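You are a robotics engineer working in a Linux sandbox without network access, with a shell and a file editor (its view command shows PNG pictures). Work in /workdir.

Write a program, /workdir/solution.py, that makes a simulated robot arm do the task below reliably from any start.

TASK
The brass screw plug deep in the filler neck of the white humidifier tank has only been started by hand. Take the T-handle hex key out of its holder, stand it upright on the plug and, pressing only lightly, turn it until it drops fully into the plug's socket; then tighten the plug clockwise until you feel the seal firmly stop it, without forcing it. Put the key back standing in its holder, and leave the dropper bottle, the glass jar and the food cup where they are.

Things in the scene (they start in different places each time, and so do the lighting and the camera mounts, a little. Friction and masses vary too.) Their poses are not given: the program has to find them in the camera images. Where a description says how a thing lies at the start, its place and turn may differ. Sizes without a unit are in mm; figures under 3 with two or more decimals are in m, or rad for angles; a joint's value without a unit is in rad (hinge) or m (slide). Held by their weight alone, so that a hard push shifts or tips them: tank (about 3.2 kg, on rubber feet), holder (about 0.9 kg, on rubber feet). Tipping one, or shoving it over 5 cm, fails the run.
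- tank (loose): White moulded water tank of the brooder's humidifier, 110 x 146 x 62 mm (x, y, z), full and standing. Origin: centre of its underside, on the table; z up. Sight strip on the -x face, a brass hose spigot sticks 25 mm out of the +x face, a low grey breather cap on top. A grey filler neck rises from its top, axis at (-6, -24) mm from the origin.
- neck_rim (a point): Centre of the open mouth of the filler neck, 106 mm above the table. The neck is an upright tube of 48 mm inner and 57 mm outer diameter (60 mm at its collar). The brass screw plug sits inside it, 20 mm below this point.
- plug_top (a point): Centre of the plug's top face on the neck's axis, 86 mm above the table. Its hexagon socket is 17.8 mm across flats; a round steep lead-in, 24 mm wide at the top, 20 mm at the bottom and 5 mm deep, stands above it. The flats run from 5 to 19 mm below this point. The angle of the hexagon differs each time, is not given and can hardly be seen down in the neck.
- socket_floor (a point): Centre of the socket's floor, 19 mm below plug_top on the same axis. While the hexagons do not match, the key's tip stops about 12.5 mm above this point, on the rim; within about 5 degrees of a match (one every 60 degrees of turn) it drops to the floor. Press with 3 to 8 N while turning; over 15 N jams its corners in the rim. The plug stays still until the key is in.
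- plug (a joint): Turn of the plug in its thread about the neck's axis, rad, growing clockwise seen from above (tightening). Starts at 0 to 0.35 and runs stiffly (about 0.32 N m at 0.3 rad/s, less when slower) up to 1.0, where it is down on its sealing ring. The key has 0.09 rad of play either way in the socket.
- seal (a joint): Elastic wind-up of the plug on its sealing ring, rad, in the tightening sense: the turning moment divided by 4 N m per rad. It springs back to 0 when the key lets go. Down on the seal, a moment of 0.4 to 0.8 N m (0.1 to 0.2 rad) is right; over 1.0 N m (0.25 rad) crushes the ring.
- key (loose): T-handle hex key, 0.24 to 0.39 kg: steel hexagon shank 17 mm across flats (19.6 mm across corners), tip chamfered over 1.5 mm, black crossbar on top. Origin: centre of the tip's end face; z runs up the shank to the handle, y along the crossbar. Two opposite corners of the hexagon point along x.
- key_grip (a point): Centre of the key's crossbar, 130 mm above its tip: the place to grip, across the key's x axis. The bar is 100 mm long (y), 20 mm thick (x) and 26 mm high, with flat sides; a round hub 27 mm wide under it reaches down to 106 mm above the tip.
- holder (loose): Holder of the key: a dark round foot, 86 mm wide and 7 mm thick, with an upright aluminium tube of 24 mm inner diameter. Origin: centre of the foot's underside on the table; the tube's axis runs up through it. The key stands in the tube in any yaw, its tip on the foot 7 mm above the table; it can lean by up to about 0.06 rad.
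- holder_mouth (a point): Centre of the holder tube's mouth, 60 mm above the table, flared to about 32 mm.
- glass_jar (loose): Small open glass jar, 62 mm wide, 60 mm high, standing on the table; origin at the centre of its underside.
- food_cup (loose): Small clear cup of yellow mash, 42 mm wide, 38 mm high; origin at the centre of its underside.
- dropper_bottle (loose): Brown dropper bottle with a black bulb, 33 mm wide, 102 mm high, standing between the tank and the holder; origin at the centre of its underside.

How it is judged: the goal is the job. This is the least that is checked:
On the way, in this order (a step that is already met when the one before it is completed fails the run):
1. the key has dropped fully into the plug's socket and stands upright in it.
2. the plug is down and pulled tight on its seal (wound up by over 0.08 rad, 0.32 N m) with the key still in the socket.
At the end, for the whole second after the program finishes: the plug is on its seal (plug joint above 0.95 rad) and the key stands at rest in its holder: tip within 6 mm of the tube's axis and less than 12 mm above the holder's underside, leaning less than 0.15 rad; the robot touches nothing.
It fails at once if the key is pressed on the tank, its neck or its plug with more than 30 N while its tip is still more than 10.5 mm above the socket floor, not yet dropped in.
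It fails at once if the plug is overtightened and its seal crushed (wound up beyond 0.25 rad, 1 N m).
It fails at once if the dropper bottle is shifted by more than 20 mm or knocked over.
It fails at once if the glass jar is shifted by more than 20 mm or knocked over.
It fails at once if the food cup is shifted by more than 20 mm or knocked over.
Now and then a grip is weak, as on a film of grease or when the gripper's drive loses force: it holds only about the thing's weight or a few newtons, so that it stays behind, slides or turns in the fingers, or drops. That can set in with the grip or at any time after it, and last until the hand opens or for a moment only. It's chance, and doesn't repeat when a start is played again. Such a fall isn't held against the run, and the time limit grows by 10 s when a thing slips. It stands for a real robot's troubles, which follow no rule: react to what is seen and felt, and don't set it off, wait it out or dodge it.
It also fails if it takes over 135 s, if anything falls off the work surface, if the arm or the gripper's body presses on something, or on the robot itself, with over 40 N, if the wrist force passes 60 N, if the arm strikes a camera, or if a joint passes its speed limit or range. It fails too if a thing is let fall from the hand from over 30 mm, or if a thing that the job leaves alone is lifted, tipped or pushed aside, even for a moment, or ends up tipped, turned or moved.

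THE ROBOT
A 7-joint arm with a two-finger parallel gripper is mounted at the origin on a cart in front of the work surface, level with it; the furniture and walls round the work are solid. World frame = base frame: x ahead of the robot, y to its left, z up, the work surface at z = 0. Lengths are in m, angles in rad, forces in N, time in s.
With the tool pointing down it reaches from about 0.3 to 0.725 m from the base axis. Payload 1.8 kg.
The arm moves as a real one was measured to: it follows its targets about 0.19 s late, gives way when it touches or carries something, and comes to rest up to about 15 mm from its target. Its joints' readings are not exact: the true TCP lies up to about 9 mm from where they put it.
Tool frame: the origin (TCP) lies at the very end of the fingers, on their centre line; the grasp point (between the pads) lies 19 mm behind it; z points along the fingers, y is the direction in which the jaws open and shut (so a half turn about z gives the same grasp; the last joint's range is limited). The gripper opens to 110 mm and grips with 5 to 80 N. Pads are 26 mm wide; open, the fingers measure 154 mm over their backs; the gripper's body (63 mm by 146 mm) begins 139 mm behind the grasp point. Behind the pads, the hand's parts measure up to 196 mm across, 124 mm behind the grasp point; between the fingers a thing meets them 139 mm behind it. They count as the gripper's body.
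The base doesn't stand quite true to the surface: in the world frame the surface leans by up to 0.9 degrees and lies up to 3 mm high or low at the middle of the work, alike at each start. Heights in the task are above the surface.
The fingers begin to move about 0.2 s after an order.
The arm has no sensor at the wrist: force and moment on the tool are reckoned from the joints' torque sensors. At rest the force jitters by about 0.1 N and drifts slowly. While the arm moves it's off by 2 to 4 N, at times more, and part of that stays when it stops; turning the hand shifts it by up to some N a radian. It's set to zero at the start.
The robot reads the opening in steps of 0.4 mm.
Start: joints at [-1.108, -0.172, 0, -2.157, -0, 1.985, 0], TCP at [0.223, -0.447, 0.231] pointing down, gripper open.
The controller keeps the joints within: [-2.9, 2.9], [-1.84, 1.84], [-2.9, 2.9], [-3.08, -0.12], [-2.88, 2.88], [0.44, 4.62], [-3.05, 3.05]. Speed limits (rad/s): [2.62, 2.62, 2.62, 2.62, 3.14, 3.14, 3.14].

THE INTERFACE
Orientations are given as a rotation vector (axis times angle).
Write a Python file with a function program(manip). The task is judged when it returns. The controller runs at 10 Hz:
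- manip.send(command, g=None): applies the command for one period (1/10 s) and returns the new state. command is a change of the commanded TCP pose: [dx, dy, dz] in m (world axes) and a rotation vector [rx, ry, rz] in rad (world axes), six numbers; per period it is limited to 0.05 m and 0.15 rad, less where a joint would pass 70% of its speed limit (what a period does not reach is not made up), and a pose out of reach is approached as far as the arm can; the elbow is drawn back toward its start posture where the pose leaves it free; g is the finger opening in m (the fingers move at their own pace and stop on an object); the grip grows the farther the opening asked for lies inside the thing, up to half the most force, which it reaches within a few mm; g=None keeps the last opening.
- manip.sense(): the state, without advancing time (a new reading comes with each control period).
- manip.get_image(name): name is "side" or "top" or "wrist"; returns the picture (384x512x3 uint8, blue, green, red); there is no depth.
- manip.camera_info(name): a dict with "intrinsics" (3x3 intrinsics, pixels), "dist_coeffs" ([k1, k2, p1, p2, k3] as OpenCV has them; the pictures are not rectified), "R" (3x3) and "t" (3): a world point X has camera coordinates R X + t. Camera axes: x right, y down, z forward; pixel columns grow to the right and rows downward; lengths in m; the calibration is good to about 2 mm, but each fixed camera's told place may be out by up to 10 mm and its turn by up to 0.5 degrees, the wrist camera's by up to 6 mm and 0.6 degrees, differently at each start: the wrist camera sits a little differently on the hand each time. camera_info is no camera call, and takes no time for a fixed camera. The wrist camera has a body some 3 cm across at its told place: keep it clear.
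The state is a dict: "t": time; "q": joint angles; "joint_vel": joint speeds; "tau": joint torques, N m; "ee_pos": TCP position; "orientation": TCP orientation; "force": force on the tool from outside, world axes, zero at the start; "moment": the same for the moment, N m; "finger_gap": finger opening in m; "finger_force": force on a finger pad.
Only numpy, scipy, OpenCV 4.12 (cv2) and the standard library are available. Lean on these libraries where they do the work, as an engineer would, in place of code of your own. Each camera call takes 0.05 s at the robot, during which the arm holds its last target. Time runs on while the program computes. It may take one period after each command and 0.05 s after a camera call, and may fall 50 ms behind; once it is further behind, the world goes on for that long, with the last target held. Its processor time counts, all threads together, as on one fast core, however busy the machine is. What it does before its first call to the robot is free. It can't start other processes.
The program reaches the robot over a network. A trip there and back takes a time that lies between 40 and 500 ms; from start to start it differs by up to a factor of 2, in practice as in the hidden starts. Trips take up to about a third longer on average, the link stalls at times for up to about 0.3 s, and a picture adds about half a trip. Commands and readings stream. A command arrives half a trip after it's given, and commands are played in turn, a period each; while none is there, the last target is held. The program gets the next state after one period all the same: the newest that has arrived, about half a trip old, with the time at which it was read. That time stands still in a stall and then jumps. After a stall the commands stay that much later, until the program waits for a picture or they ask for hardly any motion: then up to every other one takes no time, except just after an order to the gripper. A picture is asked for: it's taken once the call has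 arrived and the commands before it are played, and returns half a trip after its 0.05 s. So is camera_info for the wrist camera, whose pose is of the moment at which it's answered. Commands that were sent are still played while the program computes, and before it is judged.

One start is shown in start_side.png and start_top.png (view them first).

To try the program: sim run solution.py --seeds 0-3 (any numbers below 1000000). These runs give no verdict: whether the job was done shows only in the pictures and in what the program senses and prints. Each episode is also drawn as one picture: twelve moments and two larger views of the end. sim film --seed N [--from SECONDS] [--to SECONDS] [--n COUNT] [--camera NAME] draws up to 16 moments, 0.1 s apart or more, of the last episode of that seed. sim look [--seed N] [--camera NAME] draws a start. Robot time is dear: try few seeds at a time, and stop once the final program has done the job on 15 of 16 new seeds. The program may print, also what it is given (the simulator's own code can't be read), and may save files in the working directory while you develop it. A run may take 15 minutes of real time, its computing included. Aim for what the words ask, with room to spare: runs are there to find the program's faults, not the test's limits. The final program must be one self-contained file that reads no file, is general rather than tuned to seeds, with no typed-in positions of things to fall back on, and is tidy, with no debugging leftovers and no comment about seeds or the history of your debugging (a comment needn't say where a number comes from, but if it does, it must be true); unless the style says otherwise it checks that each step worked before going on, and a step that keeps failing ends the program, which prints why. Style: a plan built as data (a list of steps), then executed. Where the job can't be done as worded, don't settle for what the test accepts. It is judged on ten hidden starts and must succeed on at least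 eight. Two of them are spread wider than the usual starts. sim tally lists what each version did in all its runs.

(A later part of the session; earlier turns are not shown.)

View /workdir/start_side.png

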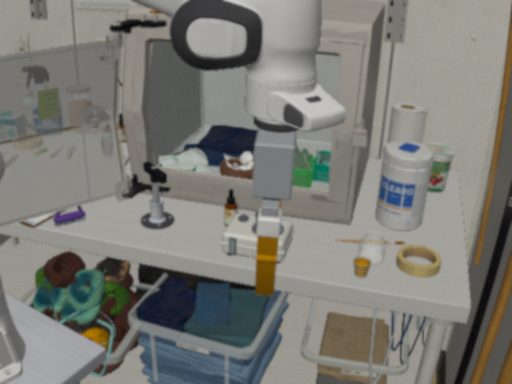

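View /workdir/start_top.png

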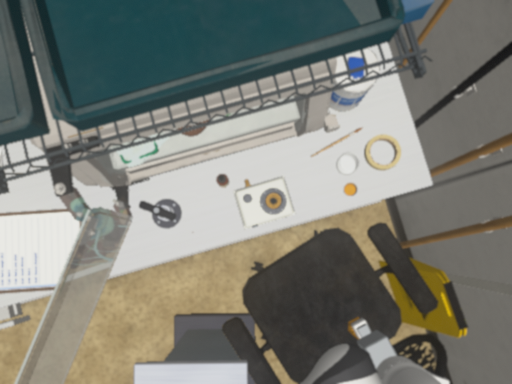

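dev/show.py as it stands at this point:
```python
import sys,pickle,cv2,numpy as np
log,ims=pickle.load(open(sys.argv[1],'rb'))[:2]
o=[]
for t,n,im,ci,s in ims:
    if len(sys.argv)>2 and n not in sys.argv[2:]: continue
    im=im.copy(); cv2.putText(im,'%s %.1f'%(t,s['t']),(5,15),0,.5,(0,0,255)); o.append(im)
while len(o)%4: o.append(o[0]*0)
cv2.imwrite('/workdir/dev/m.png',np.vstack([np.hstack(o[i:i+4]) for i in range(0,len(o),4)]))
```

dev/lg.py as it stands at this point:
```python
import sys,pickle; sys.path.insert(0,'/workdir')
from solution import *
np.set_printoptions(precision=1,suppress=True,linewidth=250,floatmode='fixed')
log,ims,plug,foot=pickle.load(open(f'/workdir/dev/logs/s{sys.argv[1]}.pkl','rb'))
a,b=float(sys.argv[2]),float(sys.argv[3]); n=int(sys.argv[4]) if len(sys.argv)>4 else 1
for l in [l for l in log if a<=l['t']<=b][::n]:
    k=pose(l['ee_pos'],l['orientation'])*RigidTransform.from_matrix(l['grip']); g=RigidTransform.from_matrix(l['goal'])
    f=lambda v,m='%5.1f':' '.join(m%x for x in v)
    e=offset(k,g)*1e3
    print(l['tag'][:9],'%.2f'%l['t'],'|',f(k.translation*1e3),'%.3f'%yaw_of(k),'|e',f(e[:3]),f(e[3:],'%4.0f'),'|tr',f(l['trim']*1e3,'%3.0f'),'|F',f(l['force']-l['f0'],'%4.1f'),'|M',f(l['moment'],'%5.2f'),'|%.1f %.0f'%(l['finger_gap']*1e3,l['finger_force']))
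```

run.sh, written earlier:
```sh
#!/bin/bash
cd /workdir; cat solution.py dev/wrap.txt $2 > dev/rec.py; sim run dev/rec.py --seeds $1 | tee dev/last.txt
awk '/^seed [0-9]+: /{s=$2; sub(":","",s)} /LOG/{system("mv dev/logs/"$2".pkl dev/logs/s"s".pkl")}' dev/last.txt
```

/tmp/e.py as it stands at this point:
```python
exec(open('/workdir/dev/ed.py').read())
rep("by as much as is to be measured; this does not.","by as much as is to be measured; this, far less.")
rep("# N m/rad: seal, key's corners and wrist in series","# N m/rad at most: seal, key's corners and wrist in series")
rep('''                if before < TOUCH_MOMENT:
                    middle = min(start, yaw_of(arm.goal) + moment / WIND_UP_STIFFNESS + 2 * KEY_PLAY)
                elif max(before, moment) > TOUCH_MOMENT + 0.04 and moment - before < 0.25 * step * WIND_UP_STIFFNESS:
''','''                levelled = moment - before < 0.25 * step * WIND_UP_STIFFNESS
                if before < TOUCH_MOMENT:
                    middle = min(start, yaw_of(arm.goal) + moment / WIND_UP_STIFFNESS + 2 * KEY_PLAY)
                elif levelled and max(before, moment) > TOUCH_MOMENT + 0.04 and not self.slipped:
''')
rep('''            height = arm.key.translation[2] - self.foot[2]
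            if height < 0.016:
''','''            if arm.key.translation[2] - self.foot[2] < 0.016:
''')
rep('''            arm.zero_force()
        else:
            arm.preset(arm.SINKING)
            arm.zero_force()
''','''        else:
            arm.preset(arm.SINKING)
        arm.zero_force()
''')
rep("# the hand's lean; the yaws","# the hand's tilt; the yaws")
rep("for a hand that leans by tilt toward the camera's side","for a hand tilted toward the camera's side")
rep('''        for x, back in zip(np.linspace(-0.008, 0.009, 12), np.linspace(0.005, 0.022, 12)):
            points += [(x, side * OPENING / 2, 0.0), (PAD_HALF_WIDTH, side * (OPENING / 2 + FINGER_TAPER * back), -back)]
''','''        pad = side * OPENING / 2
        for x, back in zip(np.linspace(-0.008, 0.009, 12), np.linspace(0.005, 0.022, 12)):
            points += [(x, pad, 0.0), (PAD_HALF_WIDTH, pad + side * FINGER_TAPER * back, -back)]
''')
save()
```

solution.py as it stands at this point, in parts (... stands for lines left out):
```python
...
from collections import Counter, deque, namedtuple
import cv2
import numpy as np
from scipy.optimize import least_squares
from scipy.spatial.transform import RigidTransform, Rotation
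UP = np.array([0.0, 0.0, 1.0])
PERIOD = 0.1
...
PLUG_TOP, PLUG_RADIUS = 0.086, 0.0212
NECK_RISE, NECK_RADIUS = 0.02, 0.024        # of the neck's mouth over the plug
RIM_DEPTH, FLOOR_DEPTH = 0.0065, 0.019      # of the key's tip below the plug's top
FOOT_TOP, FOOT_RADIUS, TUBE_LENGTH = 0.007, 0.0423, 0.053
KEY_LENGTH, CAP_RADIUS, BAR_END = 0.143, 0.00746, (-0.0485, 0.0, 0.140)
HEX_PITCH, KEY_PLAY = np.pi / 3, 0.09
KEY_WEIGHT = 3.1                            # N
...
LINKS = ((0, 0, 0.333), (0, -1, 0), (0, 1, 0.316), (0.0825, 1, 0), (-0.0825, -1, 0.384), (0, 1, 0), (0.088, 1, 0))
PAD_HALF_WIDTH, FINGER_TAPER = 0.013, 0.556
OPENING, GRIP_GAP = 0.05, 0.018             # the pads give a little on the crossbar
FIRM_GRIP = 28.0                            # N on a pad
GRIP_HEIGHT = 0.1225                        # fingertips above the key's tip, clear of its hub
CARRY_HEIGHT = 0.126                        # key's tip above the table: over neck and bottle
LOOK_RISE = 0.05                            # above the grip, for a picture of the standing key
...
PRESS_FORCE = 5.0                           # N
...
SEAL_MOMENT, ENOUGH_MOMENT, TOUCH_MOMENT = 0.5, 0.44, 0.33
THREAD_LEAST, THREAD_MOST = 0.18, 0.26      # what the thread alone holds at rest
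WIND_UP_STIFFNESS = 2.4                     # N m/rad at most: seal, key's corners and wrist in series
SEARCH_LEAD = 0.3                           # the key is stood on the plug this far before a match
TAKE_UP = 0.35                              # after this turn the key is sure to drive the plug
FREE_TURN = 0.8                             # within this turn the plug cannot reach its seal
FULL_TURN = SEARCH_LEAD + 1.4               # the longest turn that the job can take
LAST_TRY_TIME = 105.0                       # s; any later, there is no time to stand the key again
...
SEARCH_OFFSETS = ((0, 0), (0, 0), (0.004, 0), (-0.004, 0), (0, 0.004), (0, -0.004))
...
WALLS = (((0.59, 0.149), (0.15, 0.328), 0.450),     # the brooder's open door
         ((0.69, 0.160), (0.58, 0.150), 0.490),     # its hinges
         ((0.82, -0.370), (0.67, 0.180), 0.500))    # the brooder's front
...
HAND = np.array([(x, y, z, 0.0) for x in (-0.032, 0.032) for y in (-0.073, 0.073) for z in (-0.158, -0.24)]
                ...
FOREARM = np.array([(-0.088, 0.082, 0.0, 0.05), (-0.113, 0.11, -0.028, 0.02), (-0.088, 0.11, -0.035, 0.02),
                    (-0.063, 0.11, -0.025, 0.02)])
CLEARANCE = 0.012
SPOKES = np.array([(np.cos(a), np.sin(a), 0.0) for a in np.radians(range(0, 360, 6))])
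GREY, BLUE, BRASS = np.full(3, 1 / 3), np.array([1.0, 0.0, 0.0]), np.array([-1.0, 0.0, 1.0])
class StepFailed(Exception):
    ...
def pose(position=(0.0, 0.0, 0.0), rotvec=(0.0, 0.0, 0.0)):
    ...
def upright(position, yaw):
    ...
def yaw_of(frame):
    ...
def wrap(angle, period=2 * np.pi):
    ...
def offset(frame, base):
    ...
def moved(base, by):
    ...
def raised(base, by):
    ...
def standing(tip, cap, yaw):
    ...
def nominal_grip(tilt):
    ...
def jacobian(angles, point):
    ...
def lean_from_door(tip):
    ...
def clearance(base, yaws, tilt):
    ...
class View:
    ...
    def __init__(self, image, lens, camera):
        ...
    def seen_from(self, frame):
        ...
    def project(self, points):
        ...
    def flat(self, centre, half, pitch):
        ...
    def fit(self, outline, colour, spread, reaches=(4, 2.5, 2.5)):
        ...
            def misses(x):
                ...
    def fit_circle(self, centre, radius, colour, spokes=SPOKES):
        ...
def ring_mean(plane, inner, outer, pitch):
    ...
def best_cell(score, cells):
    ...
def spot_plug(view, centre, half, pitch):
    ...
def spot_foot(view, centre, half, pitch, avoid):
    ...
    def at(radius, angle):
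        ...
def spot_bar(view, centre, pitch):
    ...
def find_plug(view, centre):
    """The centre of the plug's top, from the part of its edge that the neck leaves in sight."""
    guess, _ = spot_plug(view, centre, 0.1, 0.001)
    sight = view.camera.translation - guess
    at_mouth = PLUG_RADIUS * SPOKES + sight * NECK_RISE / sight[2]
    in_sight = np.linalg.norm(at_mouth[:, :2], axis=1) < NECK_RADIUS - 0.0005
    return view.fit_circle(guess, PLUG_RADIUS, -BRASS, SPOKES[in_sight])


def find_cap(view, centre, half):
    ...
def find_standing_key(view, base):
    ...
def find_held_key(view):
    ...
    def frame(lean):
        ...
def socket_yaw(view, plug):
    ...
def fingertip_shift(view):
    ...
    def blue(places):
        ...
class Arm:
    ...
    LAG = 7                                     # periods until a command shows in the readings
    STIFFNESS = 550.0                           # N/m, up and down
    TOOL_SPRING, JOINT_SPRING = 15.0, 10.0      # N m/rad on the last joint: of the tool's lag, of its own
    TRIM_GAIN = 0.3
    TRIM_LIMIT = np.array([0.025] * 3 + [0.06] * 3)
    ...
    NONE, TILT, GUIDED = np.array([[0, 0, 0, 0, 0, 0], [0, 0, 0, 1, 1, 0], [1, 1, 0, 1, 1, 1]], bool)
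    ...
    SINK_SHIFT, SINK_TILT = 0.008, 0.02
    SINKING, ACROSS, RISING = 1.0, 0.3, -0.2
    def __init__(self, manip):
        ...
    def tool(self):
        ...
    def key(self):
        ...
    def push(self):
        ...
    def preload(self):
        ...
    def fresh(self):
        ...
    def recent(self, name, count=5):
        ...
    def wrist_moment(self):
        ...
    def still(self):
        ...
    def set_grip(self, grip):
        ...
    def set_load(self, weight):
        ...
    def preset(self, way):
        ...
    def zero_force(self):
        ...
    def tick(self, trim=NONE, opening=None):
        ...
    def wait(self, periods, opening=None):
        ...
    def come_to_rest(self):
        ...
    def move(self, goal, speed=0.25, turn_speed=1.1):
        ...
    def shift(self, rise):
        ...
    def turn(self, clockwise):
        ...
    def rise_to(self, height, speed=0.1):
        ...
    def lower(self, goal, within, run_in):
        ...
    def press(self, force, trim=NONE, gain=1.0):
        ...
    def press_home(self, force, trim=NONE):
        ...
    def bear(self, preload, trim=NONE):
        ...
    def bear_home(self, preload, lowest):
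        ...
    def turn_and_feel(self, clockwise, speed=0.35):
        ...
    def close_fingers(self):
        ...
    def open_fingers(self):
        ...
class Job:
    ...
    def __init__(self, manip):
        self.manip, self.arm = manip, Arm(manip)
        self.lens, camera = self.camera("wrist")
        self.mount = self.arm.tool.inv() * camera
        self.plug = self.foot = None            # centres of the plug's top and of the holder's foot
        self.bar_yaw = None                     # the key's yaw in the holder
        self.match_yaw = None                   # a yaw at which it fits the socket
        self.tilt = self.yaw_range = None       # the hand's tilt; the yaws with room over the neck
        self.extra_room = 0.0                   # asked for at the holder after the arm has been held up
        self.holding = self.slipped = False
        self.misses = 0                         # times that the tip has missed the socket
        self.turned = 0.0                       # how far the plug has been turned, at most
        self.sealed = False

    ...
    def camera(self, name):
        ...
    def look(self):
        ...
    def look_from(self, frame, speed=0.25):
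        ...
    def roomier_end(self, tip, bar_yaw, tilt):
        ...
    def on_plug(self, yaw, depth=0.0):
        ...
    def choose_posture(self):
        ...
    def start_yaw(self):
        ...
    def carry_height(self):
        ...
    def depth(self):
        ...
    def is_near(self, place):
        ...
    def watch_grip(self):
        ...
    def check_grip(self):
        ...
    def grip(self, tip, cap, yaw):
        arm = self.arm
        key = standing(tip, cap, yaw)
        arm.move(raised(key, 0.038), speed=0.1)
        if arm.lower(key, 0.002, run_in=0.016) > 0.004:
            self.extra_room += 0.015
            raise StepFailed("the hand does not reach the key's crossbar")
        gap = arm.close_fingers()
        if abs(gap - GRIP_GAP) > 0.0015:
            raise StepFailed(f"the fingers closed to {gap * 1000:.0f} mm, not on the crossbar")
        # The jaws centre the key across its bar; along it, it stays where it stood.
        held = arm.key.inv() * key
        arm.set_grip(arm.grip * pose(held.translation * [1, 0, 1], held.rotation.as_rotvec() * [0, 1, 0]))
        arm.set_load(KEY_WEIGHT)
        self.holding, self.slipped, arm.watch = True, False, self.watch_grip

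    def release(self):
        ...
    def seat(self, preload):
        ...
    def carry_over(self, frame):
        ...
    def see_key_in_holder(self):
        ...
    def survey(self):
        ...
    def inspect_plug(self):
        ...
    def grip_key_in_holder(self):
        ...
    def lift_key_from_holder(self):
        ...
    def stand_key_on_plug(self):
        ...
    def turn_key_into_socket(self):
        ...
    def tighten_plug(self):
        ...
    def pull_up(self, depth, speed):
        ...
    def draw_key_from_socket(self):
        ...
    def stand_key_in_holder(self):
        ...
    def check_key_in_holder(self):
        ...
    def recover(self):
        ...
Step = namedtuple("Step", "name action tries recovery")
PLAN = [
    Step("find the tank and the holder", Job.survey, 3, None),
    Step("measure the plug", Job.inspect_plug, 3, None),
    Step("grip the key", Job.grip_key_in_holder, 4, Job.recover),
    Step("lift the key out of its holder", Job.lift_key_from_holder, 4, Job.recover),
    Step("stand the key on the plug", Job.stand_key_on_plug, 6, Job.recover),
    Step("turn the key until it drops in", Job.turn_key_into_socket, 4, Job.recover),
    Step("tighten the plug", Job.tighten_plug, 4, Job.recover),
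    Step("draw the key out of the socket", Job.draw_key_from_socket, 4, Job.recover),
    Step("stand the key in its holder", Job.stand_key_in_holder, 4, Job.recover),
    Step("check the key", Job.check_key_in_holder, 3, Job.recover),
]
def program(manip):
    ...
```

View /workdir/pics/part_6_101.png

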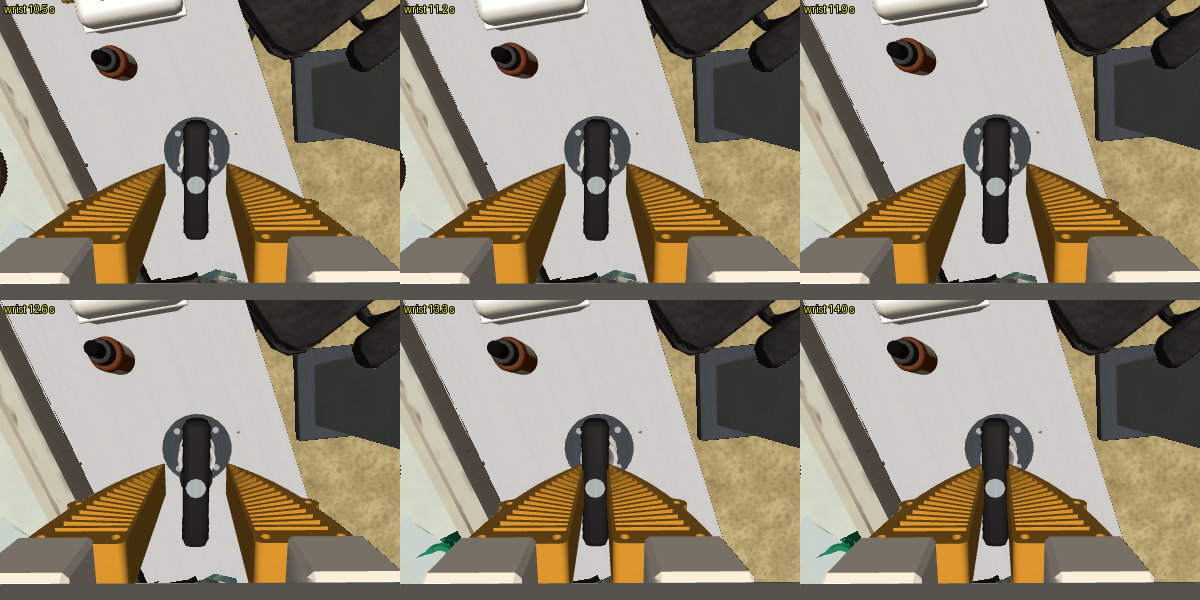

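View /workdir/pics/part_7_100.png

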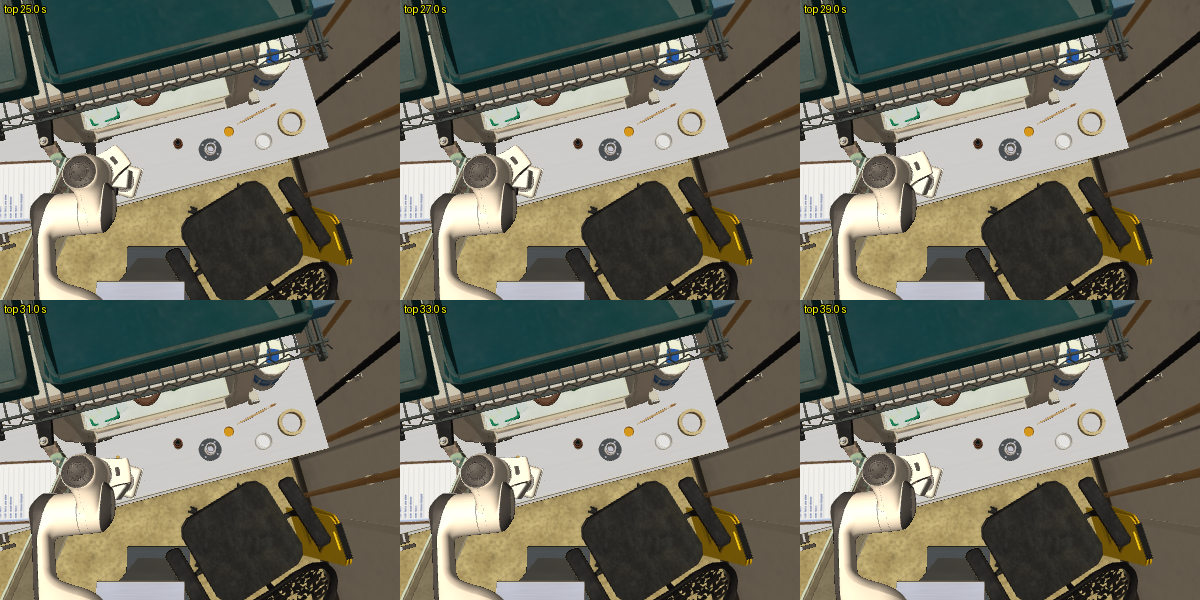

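```bash
cd /workdir && cat > /tmp/e.py <<'E'
exec(open('/workdir/dev/ed.py').read())
rep('''        self.holding = self.slipped = False
''','''        self.extra_rise = 0.0                   # of the grip, after the fingers have caught the key's hub
        self.holding = self.slipped = False
''')
rep("        if arm.lower(key, 0.002, run_in=0.016) > 0.004:","        if arm.lower(raised(key, self.extra_rise), 0.002, run_in=0.016) > 0.004:")
rep('''        if abs(gap - GRIP_GAP) > 0.0015:
''','''        if abs(gap - GRIP_GAP) > 0.0015:
            self.extra_rise += 0.0015 * np.sign(gap - GRIP_GAP)
''')
save()
E
python3 /tmp/e.py
cat > dev/f3.txt <<'E'

_tf=Arm.turn_and_feel
def _tfp(self,cw,speed=0.35):
    r=_tf(self,cw,speed); _bi.print('   yaw %.3f (mod %.3f) reading %.3f tau7 %.3f'%(yaw_of(self.key),yaw_of(self.key)%HEX_PITCH,r,self.state['tau'][6])); return r
Arm.turn_and_feel=_tfp
def _trace(job):
    arm=job.arm; _bi.print('   middle mod %.3f'%(job.match_yaw%HEX_PITCH)); arm.turn(-0.06); arm.wait(5)
    y=yaw_of(arm.goal); s=arm.turn_and_feel(0.04)
    for _ in range(18):
        if arm.turn_and_feel(0.03)-s>0.39: break
    arm.turn_and_feel(yaw_of(arm.goal)-y,0.6)
PLAN[8:8]=[Step('again stand',lambda j:Job.stand_key_on_plug(j),1,None),Step('again turn',lambda j:Job.turn_key_into_socket(j),1,None),Step('trace',_trace,1,None),Step('again draw',lambda j:Job.draw_key_from_socket(j),1,None)]
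E
dev/run.sh 103 dev/f3.txt
```

```text
seed 103: ran (95.42 s, 0.41 s of it while the program computed)
  peaks (forces smoothed over 0.04 s; joint_speed as a share of its limit): {'wrist_N': 4.16, 'joint_speed': 0.39}
  printed:
      0.0 s  find the tank and the holder
      0.9 s  measure the plug
      5.6 s  grip the key
     12.8 s  lift the key out of its holder
     15.8 s  stand the key on the plug
     23.1 s  turn the key until it drops in
    The key has dropped 12.4 mm onto the socket's floor.
     28.3 s  tighten the plug
       yaw -1.456 (mod 0.639) reading 0.299 tau7 0.181
       yaw -2.245 (mod 0.896) reading 0.510 tau7 0.766
       yaw -2.360 (mod 0.781) reading 0.646 tau7 1.095
       yaw -2.422 (mod 0.720) reading 0.702 tau7 1.138
       yaw -2.462 (mod 0.680) reading 0.731 tau7 1.111
       yaw -2.490 (mod 0.652) reading 0.731 tau7 1.024
       yaw -2.057 (mod 0.037) reading -0.383 tau7 -0.123
    Tightened to 0.43 N m.
     42.0 s  draw the key out of the socket
     46.1 s  again stand
     54.5 s  again turn
    The key has dropped 11.5 mm onto the socket's floor.
     59.5 s  trace
       middle mod 0.025
       yaw -1.039 (mod 0.008) reading 0.321 tau7 0.369
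       yaw -1.069 (mod 1.025) reading 0.323 tau7 0.391
       yaw -1.098 (mod 0.997) reading 0.351 tau7 0.389
       yaw -1.127 (mod 0.968) reading 0.383 tau7 0.423
       yaw -1.154 (mod 0.940) reading 0.434 tau7 0.364
       yaw -1.183 (mod 0.912) reading 0.474 tau7 0.422
       yaw -1.211 (mod 0.883) reading 0.517 tau7 0.401
       yaw -1.239 (mod 0.855) reading 0.568 tau7 0.463
       yaw -1.268 (mod 0.827) reading 0.607 tau7 0.473
       yaw -1.296 (mod 0.799) reading 0.648 tau7 0.556
       yaw -1.324 (mod 0.770) reading 0.689 tau7 0.635
       yaw -1.353 (mod 0.741) reading 0.715 tau7 0.714
       yaw -1.028 (mod 0.019) reading -0.376 tau7 -0.241
     76.0 s  again draw
     80.0 s  stand the key in its holder
     92.1 s  check the key
    The key stands in its holder, leaning by 0.00 rad.
    The plug is tight and the key is back in its holder.
    LOG 190289
seed 103 drawn, picture: /workdir/pics/film_29_103.png
1 run
```

```bash
cd /workdir && md5sum solution.py; sim run solution.py --seeds 104-107 | grep -v " s  " 
```

```text
2ba115b8350665544ad1292f0f70c0b9  solution.py
seed 104: ran (68.37 s, 0.42 s of it while the program computed)
  peaks (forces smoothed over 0.04 s; joint_speed as a share of its limit): {'wrist_N': 3.82, 'joint_speed': 0.23}
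  printed:
    The key has dropped 11.6 mm onto the socket's floor.
    Tightened to 0.42 N m.
    The key stands in its holder, leaning by 0.01 rad.
    The plug is tight and the key is back in its holder.
seed 105: ran (97.41 s, 0.83 s of it while the program computed)
  peaks (forces smoothed over 0.04 s; joint_speed as a share of its limit): {'wrist_N': 4.13, 'joint_speed': 0.29}
  printed:
    The key has dropped 12.0 mm onto the socket's floor.
    Tightened to 0.45 N m.
    The key stands in its holder, leaning by 0.09 rad.
    Could not check the key: the fingers closed to 20 mm, not on the crossbar.
    The key stands in its holder, leaning by 0.09 rad.
    Could not check the key: the key leans in its holder.
    The key stands in its holder, leaning by 0.01 rad.
    The plug is tight and the key is back in its holder.
seed 106: ran (73.39 s, 0.41 s of it while the program computed)
  peaks (forces smoothed over 0.04 s; joint_speed as a share of its limit): {'wrist_N': 3.98, 'joint_speed': 0.36}
  printed:
    The key has dropped 12.7 mm onto the socket's floor.
    Tightened to 0.45 N m.
    The key stands in its holder, leaning by 0.01 rad.
    The plug is tight and the key is back in its holder.
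seed 107: ran (65.33 s, 0.41 s of it while the program computed)
  peaks (forces smoothed over 0.04 s; joint_speed as a share of its limit): {'wrist_N': 5.22, 'joint_speed': 0.26}
  printed:
    The key has dropped 11.8 mm onto the socket's floor.
    Tightened to 0.46 N m.
    The key stands in its holder, leaning by 0.02 rad.
    The plug is tight and the key is back in its holder.
seed 104 drawn, picture: /workdir/pics/film_33_104.png
seed 105 drawn, picture: /workdir/pics/film_33_105.png
seed 106 drawn, picture: /workdir/pics/film_33_106.png
seed 107 drawn, picture: /workdir/pics/film_33_107.png
4 run
```

View /workdir/pics/film_33_105.png

```bash
cd /workdir && sim film --seed 105 --from 54 --to 70 --n 12 --camera wrist
```

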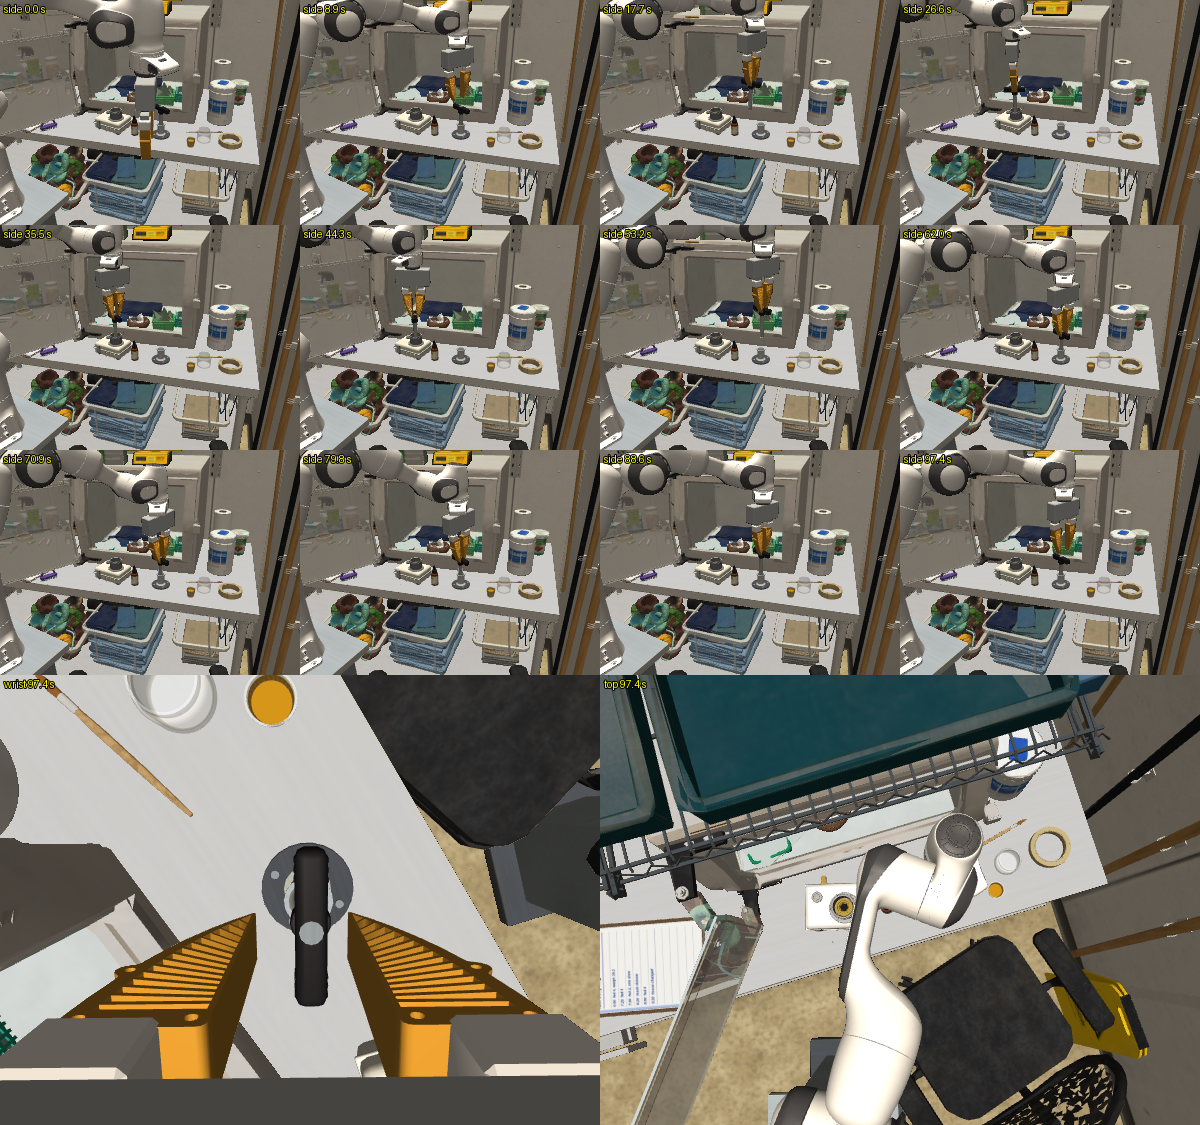

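```text
picture: /workdir/pics/part_8_105.png
```

View /workdir/pics/part_8_105.png

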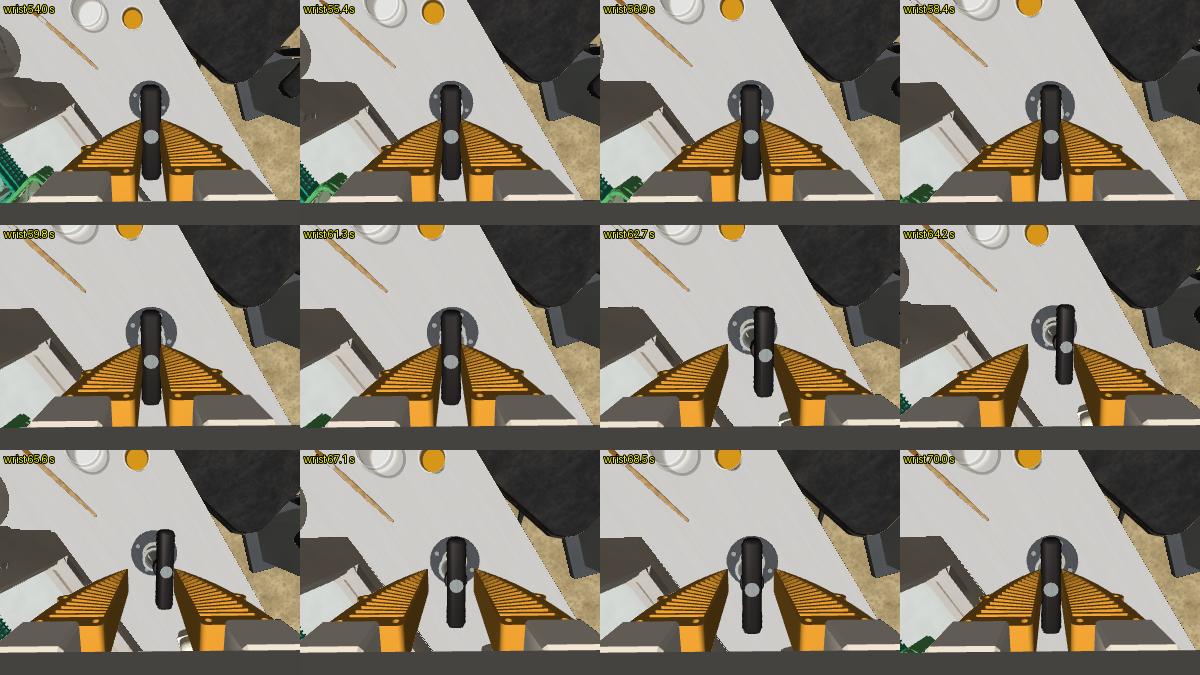

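```bash
cd /workdir && sim run solution.py --seeds 108-111 | grep -v " s  " 
```

```text
seed 108: ran (74.99 s, 0.42 s of it while the program computed)
  peaks (forces smoothed over 0.04 s; joint_speed as a share of its limit): {'wrist_N': 3.31, 'joint_speed': 0.19}
  printed:
    The key has dropped 12.1 mm onto the socket's floor.
    Tightened to 0.45 N m.
    The key stands in its holder, leaning by 0.01 rad.
    The plug is tight and the key is back in its holder.
seed 109: ran (75.17 s, 0.51 s of it while the program computed)
  peaks (forces smoothed over 0.04 s; joint_speed as a share of its limit): {'wrist_N': 4.62, 'joint_speed': 0.31}
  printed:
    Could not grip the key: the fingers closed to 20 mm, not on the crossbar.
    The key has dropped 11.9 mm onto the socket's floor.
    Tightened to 0.46 N m.
    The key stands in its holder, leaning by 0.02 rad.
    The plug is tight and the key is back in its holder.
seed 110: ran (80.15 s, 0.47 s of it while the program computed)
  peaks (forces smoothed over 0.04 s; joint_speed as a share of its limit): {'wrist_N': 4.04, 'joint_speed': 0.38}
  printed:
    Could not lift the key out of its holder: the grip is weak.
    The key has dropped 12.6 mm onto the socket's floor.
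    Tightened to 0.44 N m.
    The key stands in its holder, leaning by 0.02 rad.
    The plug is tight and the key is back in its holder.
seed 111: ran (71.31 s, 0.38 s of it while the program computed)
  peaks (forces smoothed over 0.04 s; joint_speed as a share of its limit): {'wrist_N': 5.69, 'joint_speed': 0.22}
  printed:
    The key has dropped 11.8 mm onto the socket's floor.
    Tightened to 0.47 N m.
    The key stands in its holder, leaning by 0.02 rad.
    The plug is tight and the key is back in its holder.
seed 108 drawn, picture: /workdir/pics/film_37_108.png
seed 109 drawn, picture: /workdir/pics/film_37_109.png
seed 110 drawn, picture: /workdir/pics/film_37_110.png
seed 111 drawn, picture: /workdir/pics/film_37_111.png
4 run
```

```bash
cd /workdir && sim run solution.py --seeds 112-115 | grep -v " s  "; sim film --seed 110 --from 12 --to 20 --n 8 --camera wrist
```

```text
seed 112: ran (64.12 s, 0.42 s of it while the program computed)
  peaks (forces smoothed over 0.04 s; joint_speed as a share of its limit): {'wrist_N': 5.13, 'joint_speed': 0.29}
  printed:
    The key has dropped 11.8 mm onto the socket's floor.
    Tightened to 0.45 N m.
    The key stands in its holder, leaning by 0.04 rad.
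    The plug is tight and the key is back in its holder.
seed 113: ran (65.23 s, 0.41 s of it while the program computed)
  peaks (forces smoothed over 0.04 s; joint_speed as a share of its limit): {'wrist_N': 4.26, 'joint_speed': 0.23}
  printed:
    The key has dropped 12.0 mm onto the socket's floor.
    Tightened to 0.46 N m.
    The key stands in its holder, leaning by 0.02 rad.
    The plug is tight and the key is back in its holder.
seed 114: ran (67.93 s, 0.47 s of it while the program computed)
  peaks (forces smoothed over 0.04 s; joint_speed as a share of its limit): {'wrist_N': 4.88, 'joint_speed': 0.4}
  printed:
    Could not measure the plug: the wrist camera does not show the plug clearly.
    The key has dropped 11.9 mm onto the socket's floor.
    Tightened to 0.46 N m.
    The key stands in its holder, leaning by 0.01 rad.
    The plug is tight and the key is back in its holder.
seed 115: ran (64.37 s, 0.44 s of it while the program computed)
  peaks (forces smoothed over 0.04 s; joint_speed as a share of its limit): {'wrist_N': 6.35, 'joint_speed': 0.39}
  printed:
    The key has dropped 12.1 mm onto the socket's floor.
    Tightened to 0.44 N m.
    The key stands in its holder, leaning by 0.01 rad.
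    The plug is tight and the key is back in its holder.
seed 112 drawn, picture: /workdir/pics/film_41_112.png
seed 113 drawn, picture: /workdir/pics/film_41_113.png
seed 114 drawn, picture: /workdir/pics/film_41_114.png
seed 115 drawn, picture: /workdir/pics/film_41_115.png
4 run
picture: /workdir/pics/part_9_110.png
```

```bash
cd /workdir && cat > dev/f4.txt <<'E'

del PLAN[2:]
_fp=find_plug
def find_plug(view,centre):
    g,sc=spot_plug(view,centre,0.1,0.001); r=_fp(view,centre); _bi.print('   centre',centre,'guess',g,sc,'fit',r,'cam',view.camera.translation-g); return r
E
dev/run.sh 114 dev/f4.txt; python3 dev/show.py dev/logs/s114.pkl
```

View /workdir/dev/m.png

View /workdir/pics/part_9_110.png

```text
seed 114: ran (8.6 s, 0.29 s of it while the program computed)
  peaks (forces smoothed over 0.04 s; joint_speed as a share of its limit): {'wrist_N': 1.06, 'joint_speed': 0.22}
  printed:
      0.0 s  find the tank and the holder
      1.0 s  measure the plug
       centre [ 0.586 -0.319  0.086] guess [ 0.603 -0.327  0.086] 0.5912671 fit (array([ 0.59725727, -0.32118451,  0.04106783]), np.float64(0.3958333333333333)) cam [ 0.03062182 -0.03688801  0.33755107]
    Could not measure the plug: the wrist camera does not show the plug clearly. 5.6
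      5.5 s  measure the plug
       centre [ 0.586 -0.319  0.086] guess [ 0.603 -0.326  0.086] 0.59118605 fit (array([ 0.59781559, -0.32252766,  0.08311061]), np.float64(1.0)) cam [ 0.03070963 -0.03765311  0.33657209]
    The plug is tight and the key is back in its holder.
    LOG 206865
seed 114 drawn, picture: /workdir/pics/film_42_114.png
1 run
```

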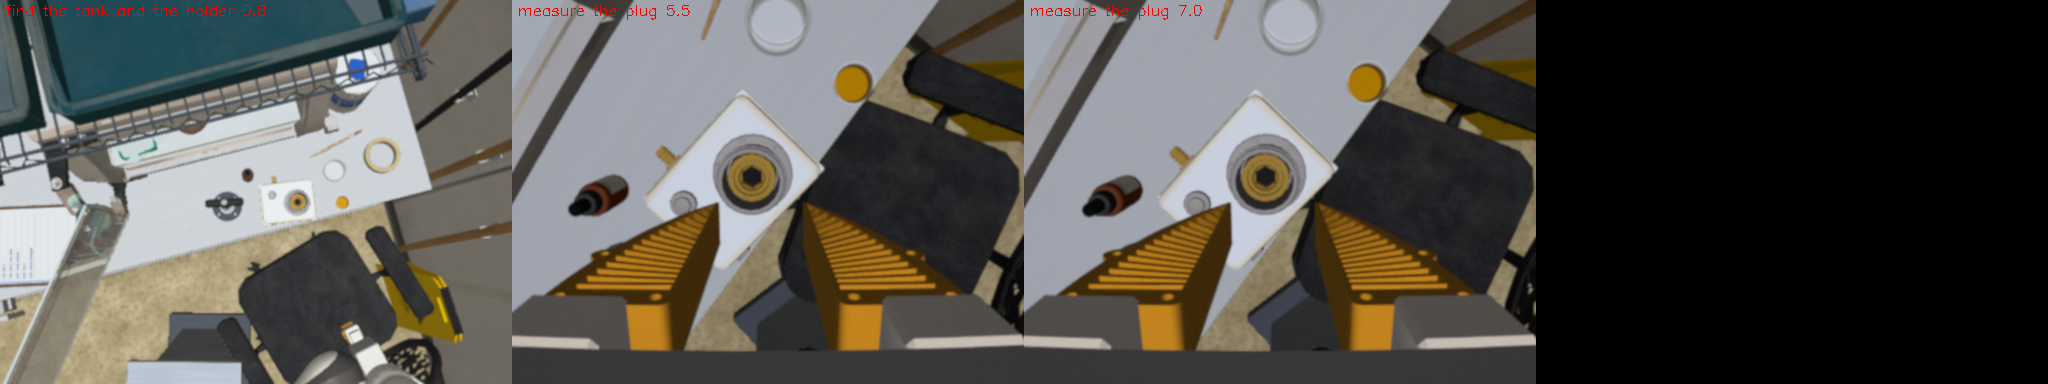

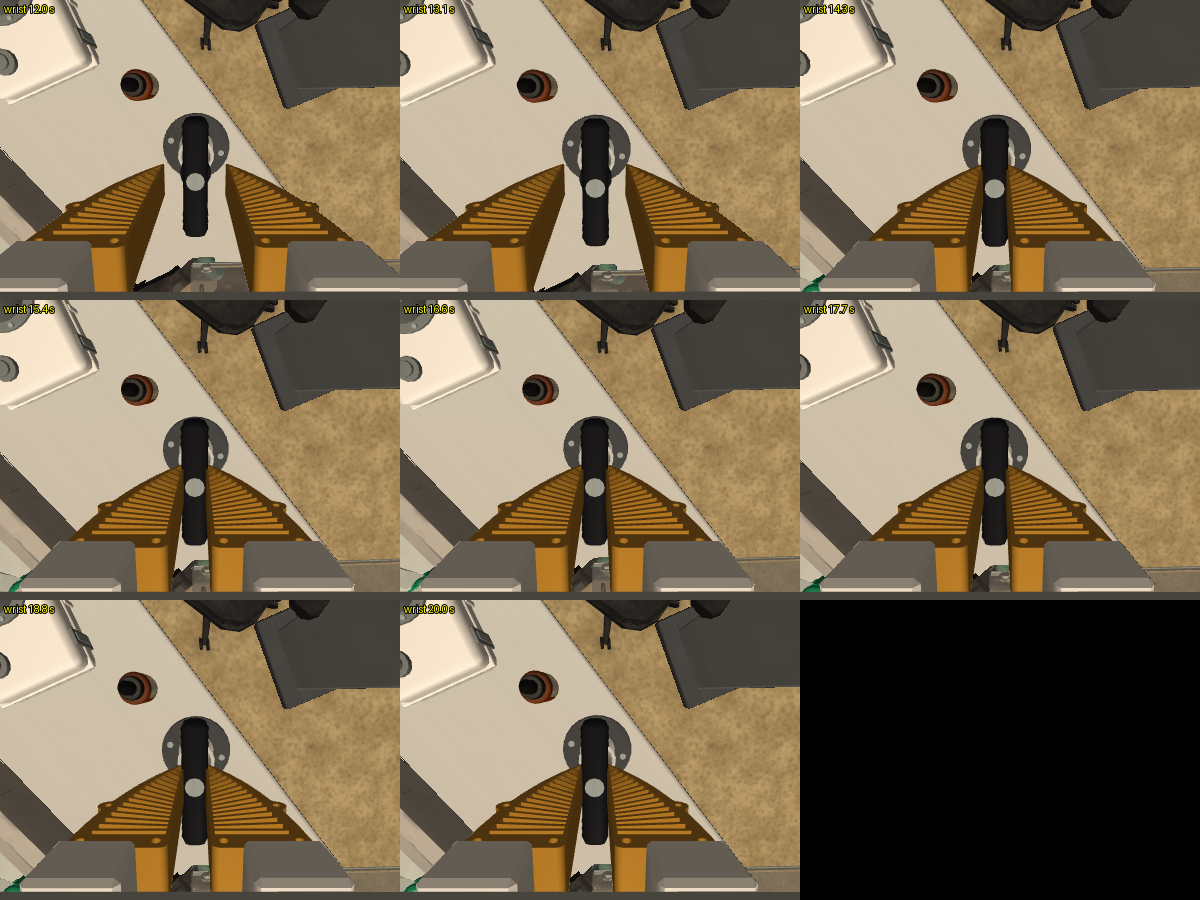

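```bash
cd /workdir && cat > dev/f5.txt <<'E'

del PLAN[4:]
_fc=find_cap
def find_cap(view,centre,half):
    r=_fc(view,centre,half); _bi.print('   cap',r); return r
E
dev/run.sh 110 dev/f5.txt; python3 dev/lg.py 110 13 18 3 | cut -c1-42,108-
cat > /tmp/e.py <<'E'
exec(open('/workdir/dev/ed.py').read())
rep('''    guess, _ = spot_plug(view, centre, 0.1, 0.001)
''','''    flat, cells = view.flat(spot_plug(view, centre, 0.1, 0.001)[0], 0.042, 0.001)
    brass = np.log(flat + 8) @ BRASS
    score = ring_mean(brass, 0.012, 0.020, 0.001) - ring_mean(brass, 0.022, 0.028, 0.001)
    guess, _ = best_cell(score[28:-28, 28:-28], cells[28:-28, 28:-28])
''')
save()
E
python3 /tmp/e.py; cat > dev/plugall.py <<'E'
import sys,pickle,glob; sys.path.insert(0,'/workdir')
import solution as S
from solution import *
np.set_printoptions(precision=1,suppress=True,linewidth=250)
fc=View.fit_circle
def spy(self,c,r,col,sp=SPOKES):
    spy.g=c; return fc(self,c,r,col,sp)
View.fit_circle=spy
for f in sorted(glob.glob('/workdir/dev/logs/s*.pkl')):
    L=pickle.load(open(f,'rb'))
    if len(L)<4: continue
    log,ims,plug,foot=L
    for t,n,im,ci,s in [i for i in ims if i[0].startswith('measure')]:
        lens=np.array(ci['intrinsics'],float),np.array(ci['dist_coeffs'],float)
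        tool=pose(s['ee_pos'],s['orientation']); m=RigidTransform.from_matrix(ci['mount'])
        sh,share=fingertip_shift(View(im,lens,tool*m).seen_from(tool))
        v=View(im,lens,tool*pose(-sh)*m)
        old=spot_plug(v,plug+[.012,-.015,0],0.1,0.001)[0]
        p,sh=find_plug(v,np.r_[plug[:2]+[.012,-.015],.086])
        print(f[-9:],'old guess',(old-p)[:2]*1e3,'new guess',(spy.g-p)[:2]*1e3,'fit-log',(p-plug)*1e3,'%.2f'%sh,'fingers %.2f'%share)
E
python3 dev/plugall.py
```

```text
seed 110: ran (18.91 s, 0.31 s of it while the program computed)
  peaks (forces smoothed over 0.04 s; joint_speed as a share of its limit): {'wrist_N': 4.11, 'joint_speed': 0.33}
  printed:
      0.0 s  find the tank and the holder
      1.1 s  measure the plug
      6.0 s  grip the key
       cap (array([0.51241027, 0.02681222, 0.15196806]), np.float64(0.7666666666666667))
     14.1 s  lift the key out of its holder
       cap (array([-5.31036792e-04, -4.21067147e-05,  1.43341561e-01]), np.float64(1.0))
    The plug is tight and the key is back in its holder.
    LOG 214856
seed 110 drawn, picture: /workdir/pics/film_43_110.png
1 run
grip the  13.07 | 512.8  25.7  10.6 -1.964|F  0.3  0.5  0.6 |M  0.11 -0.38  0.06 |50.0 0
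grip the  13.38 | 512.8  25.7   8.9 -1.964|F  0.3  0.5  0.5 |M  0.12 -0.37  0.06 |50.0 0
grip the  13.66 | 512.9  25.7   8.4 -1.964|F  0.4  0.4  0.5 |M  0.12 -0.32  0.07 |50.0 0
grip the  13.97 | 513.2  25.7   8.5 -1.964|F -0.1  0.5  2.3 |M  0.11 -0.15  0.07 |17.7 42
lift the  14.27 | 513.1  25.6   9.2 -1.964|F -0.0  0.3  1.9 |M  0.11 -0.16  0.07 |17.7 42
lift the  14.57 | 513.2  25.6   9.2 -1.964|F  0.1  0.5  2.0 |M  0.11 -0.18  0.09 |17.7 42
lift the  14.87 | 512.7  25.3   9.4 -1.964|F  1.0  1.0 -2.3 |M  0.10 -0.60  0.01 |17.7 42
lift the  15.18 | 510.9  23.9  14.5 -1.967|F  0.2  1.5 -3.6 |M  0.11 -0.60 -0.04 |17.7 42
lift the  16.12 | 512.2  22.2  31.3 -1.970|F  0.6  1.4 -3.5 |M  0.19 -0.60 -0.01 |17.7 42
lift the  16.40 | 512.1  22.2  31.3 -1.970|F  0.5  1.3 -3.4 |M  0.17 -0.61 -0.00 |17.7 42
lift the  16.70 | 512.0  22.2  37.0 -1.970|F  0.8  1.1 -3.8 |M  0.21 -0.60  0.02 |17.7 42
lift the  17.02 | 511.5  21.3  69.9 -1.972|F -0.5  1.3 -3.6 |M -0.00 -0.62 -0.03 |17.7 42
gs/s0.pkl old guess [3.9 0. ] new guess [-0.1  0. ] fit-log [ 0.1 -0.   0.1] 1.00 fingers 0.98
gs/s1.pkl old guess [ 2.1 -3.2] new guess [ 0.1 -0.2] fit-log [-0.1  0.2 -0.9] 1.00 fingers 0.98
/s103.pkl old guess [ 4.1 -1. ] new guess [ 0.1 -0. ] fit-log [-0.1  0.  -0.7] 1.00 fingers 0.98
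/s110.pkl old guess [ 0.  -4.1] new guess [ 0.  -0.1] fit-log [-0.   0.1 -0.3] 1.00 fingers 0.98
/s114.pkl old guess [ 4. -4.] new guess [-0.  0.] fit-log [ 0.  -0.  -0.2] 0.98 fingers 0.83
/s114.pkl old guess [ 4.2 -4.2] new guess [ 0.2 -0.2] fit-log [-0.2  0.2 -1. ] 0.98 fingers 0.85
s/s14.pkl old guess [4.2 1. ] new guess [ 0.2 -0. ] fit-log [-0.2  0.  -0.7] 1.00 fingers 0.77
s/s15.pkl old guess [-3.1 -4.1] new guess [-0.1 -0.1] fit-log [ 0.1  0.1 -2.5] 1.00 fingers 0.98
s/s23.pkl old guess [ 0.  -3.9] new guess [0.  2.1] fit-log [-0.  -0.1 -1.6] 1.00 fingers 1.00
gs/s3.pkl old guess [ 2.1 -4.2] new guess [ 0.1 -0.2] fit-log [-0.1  0.2 -0.9] 1.00 fingers 1.00
s/s30.pkl old guess [ 3.1 -2.1] new guess [ 0.1 -0.1] fit-log [-0.1  0.1 -0.6] 1.00 fingers 0.96
s/s31.pkl old guess [ 5.2 -1.1] new guess [ 0.2 -0.1] fit-log [-0.2  0.1 -1.6] 1.00 fingers 0.81
gs/s4.pkl old guess [ 2.1 -4.2] new guess [ 0.1 -0.2] fit-log [-0.1  0.2 -1. ] 1.00 fingers 1.00
gs/s5.pkl old guess [ 3.1 -4.2] new guess [ 0.1 -0.2] fit-log [-0.1  0.2 -0.9] 0.98 fingers 0.94
gs/s6.pkl old guess [ 0.  -4.2] new guess [ 0.  -0.2] fit-log [-0.   0.2 -0.9] 1.00 fingers 0.96
s/s63.pkl old guess [ 1. -3.] new guess [ 0. -0.] fit-log [-0.  0. -2.] 1.00 fingers 1.00
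```

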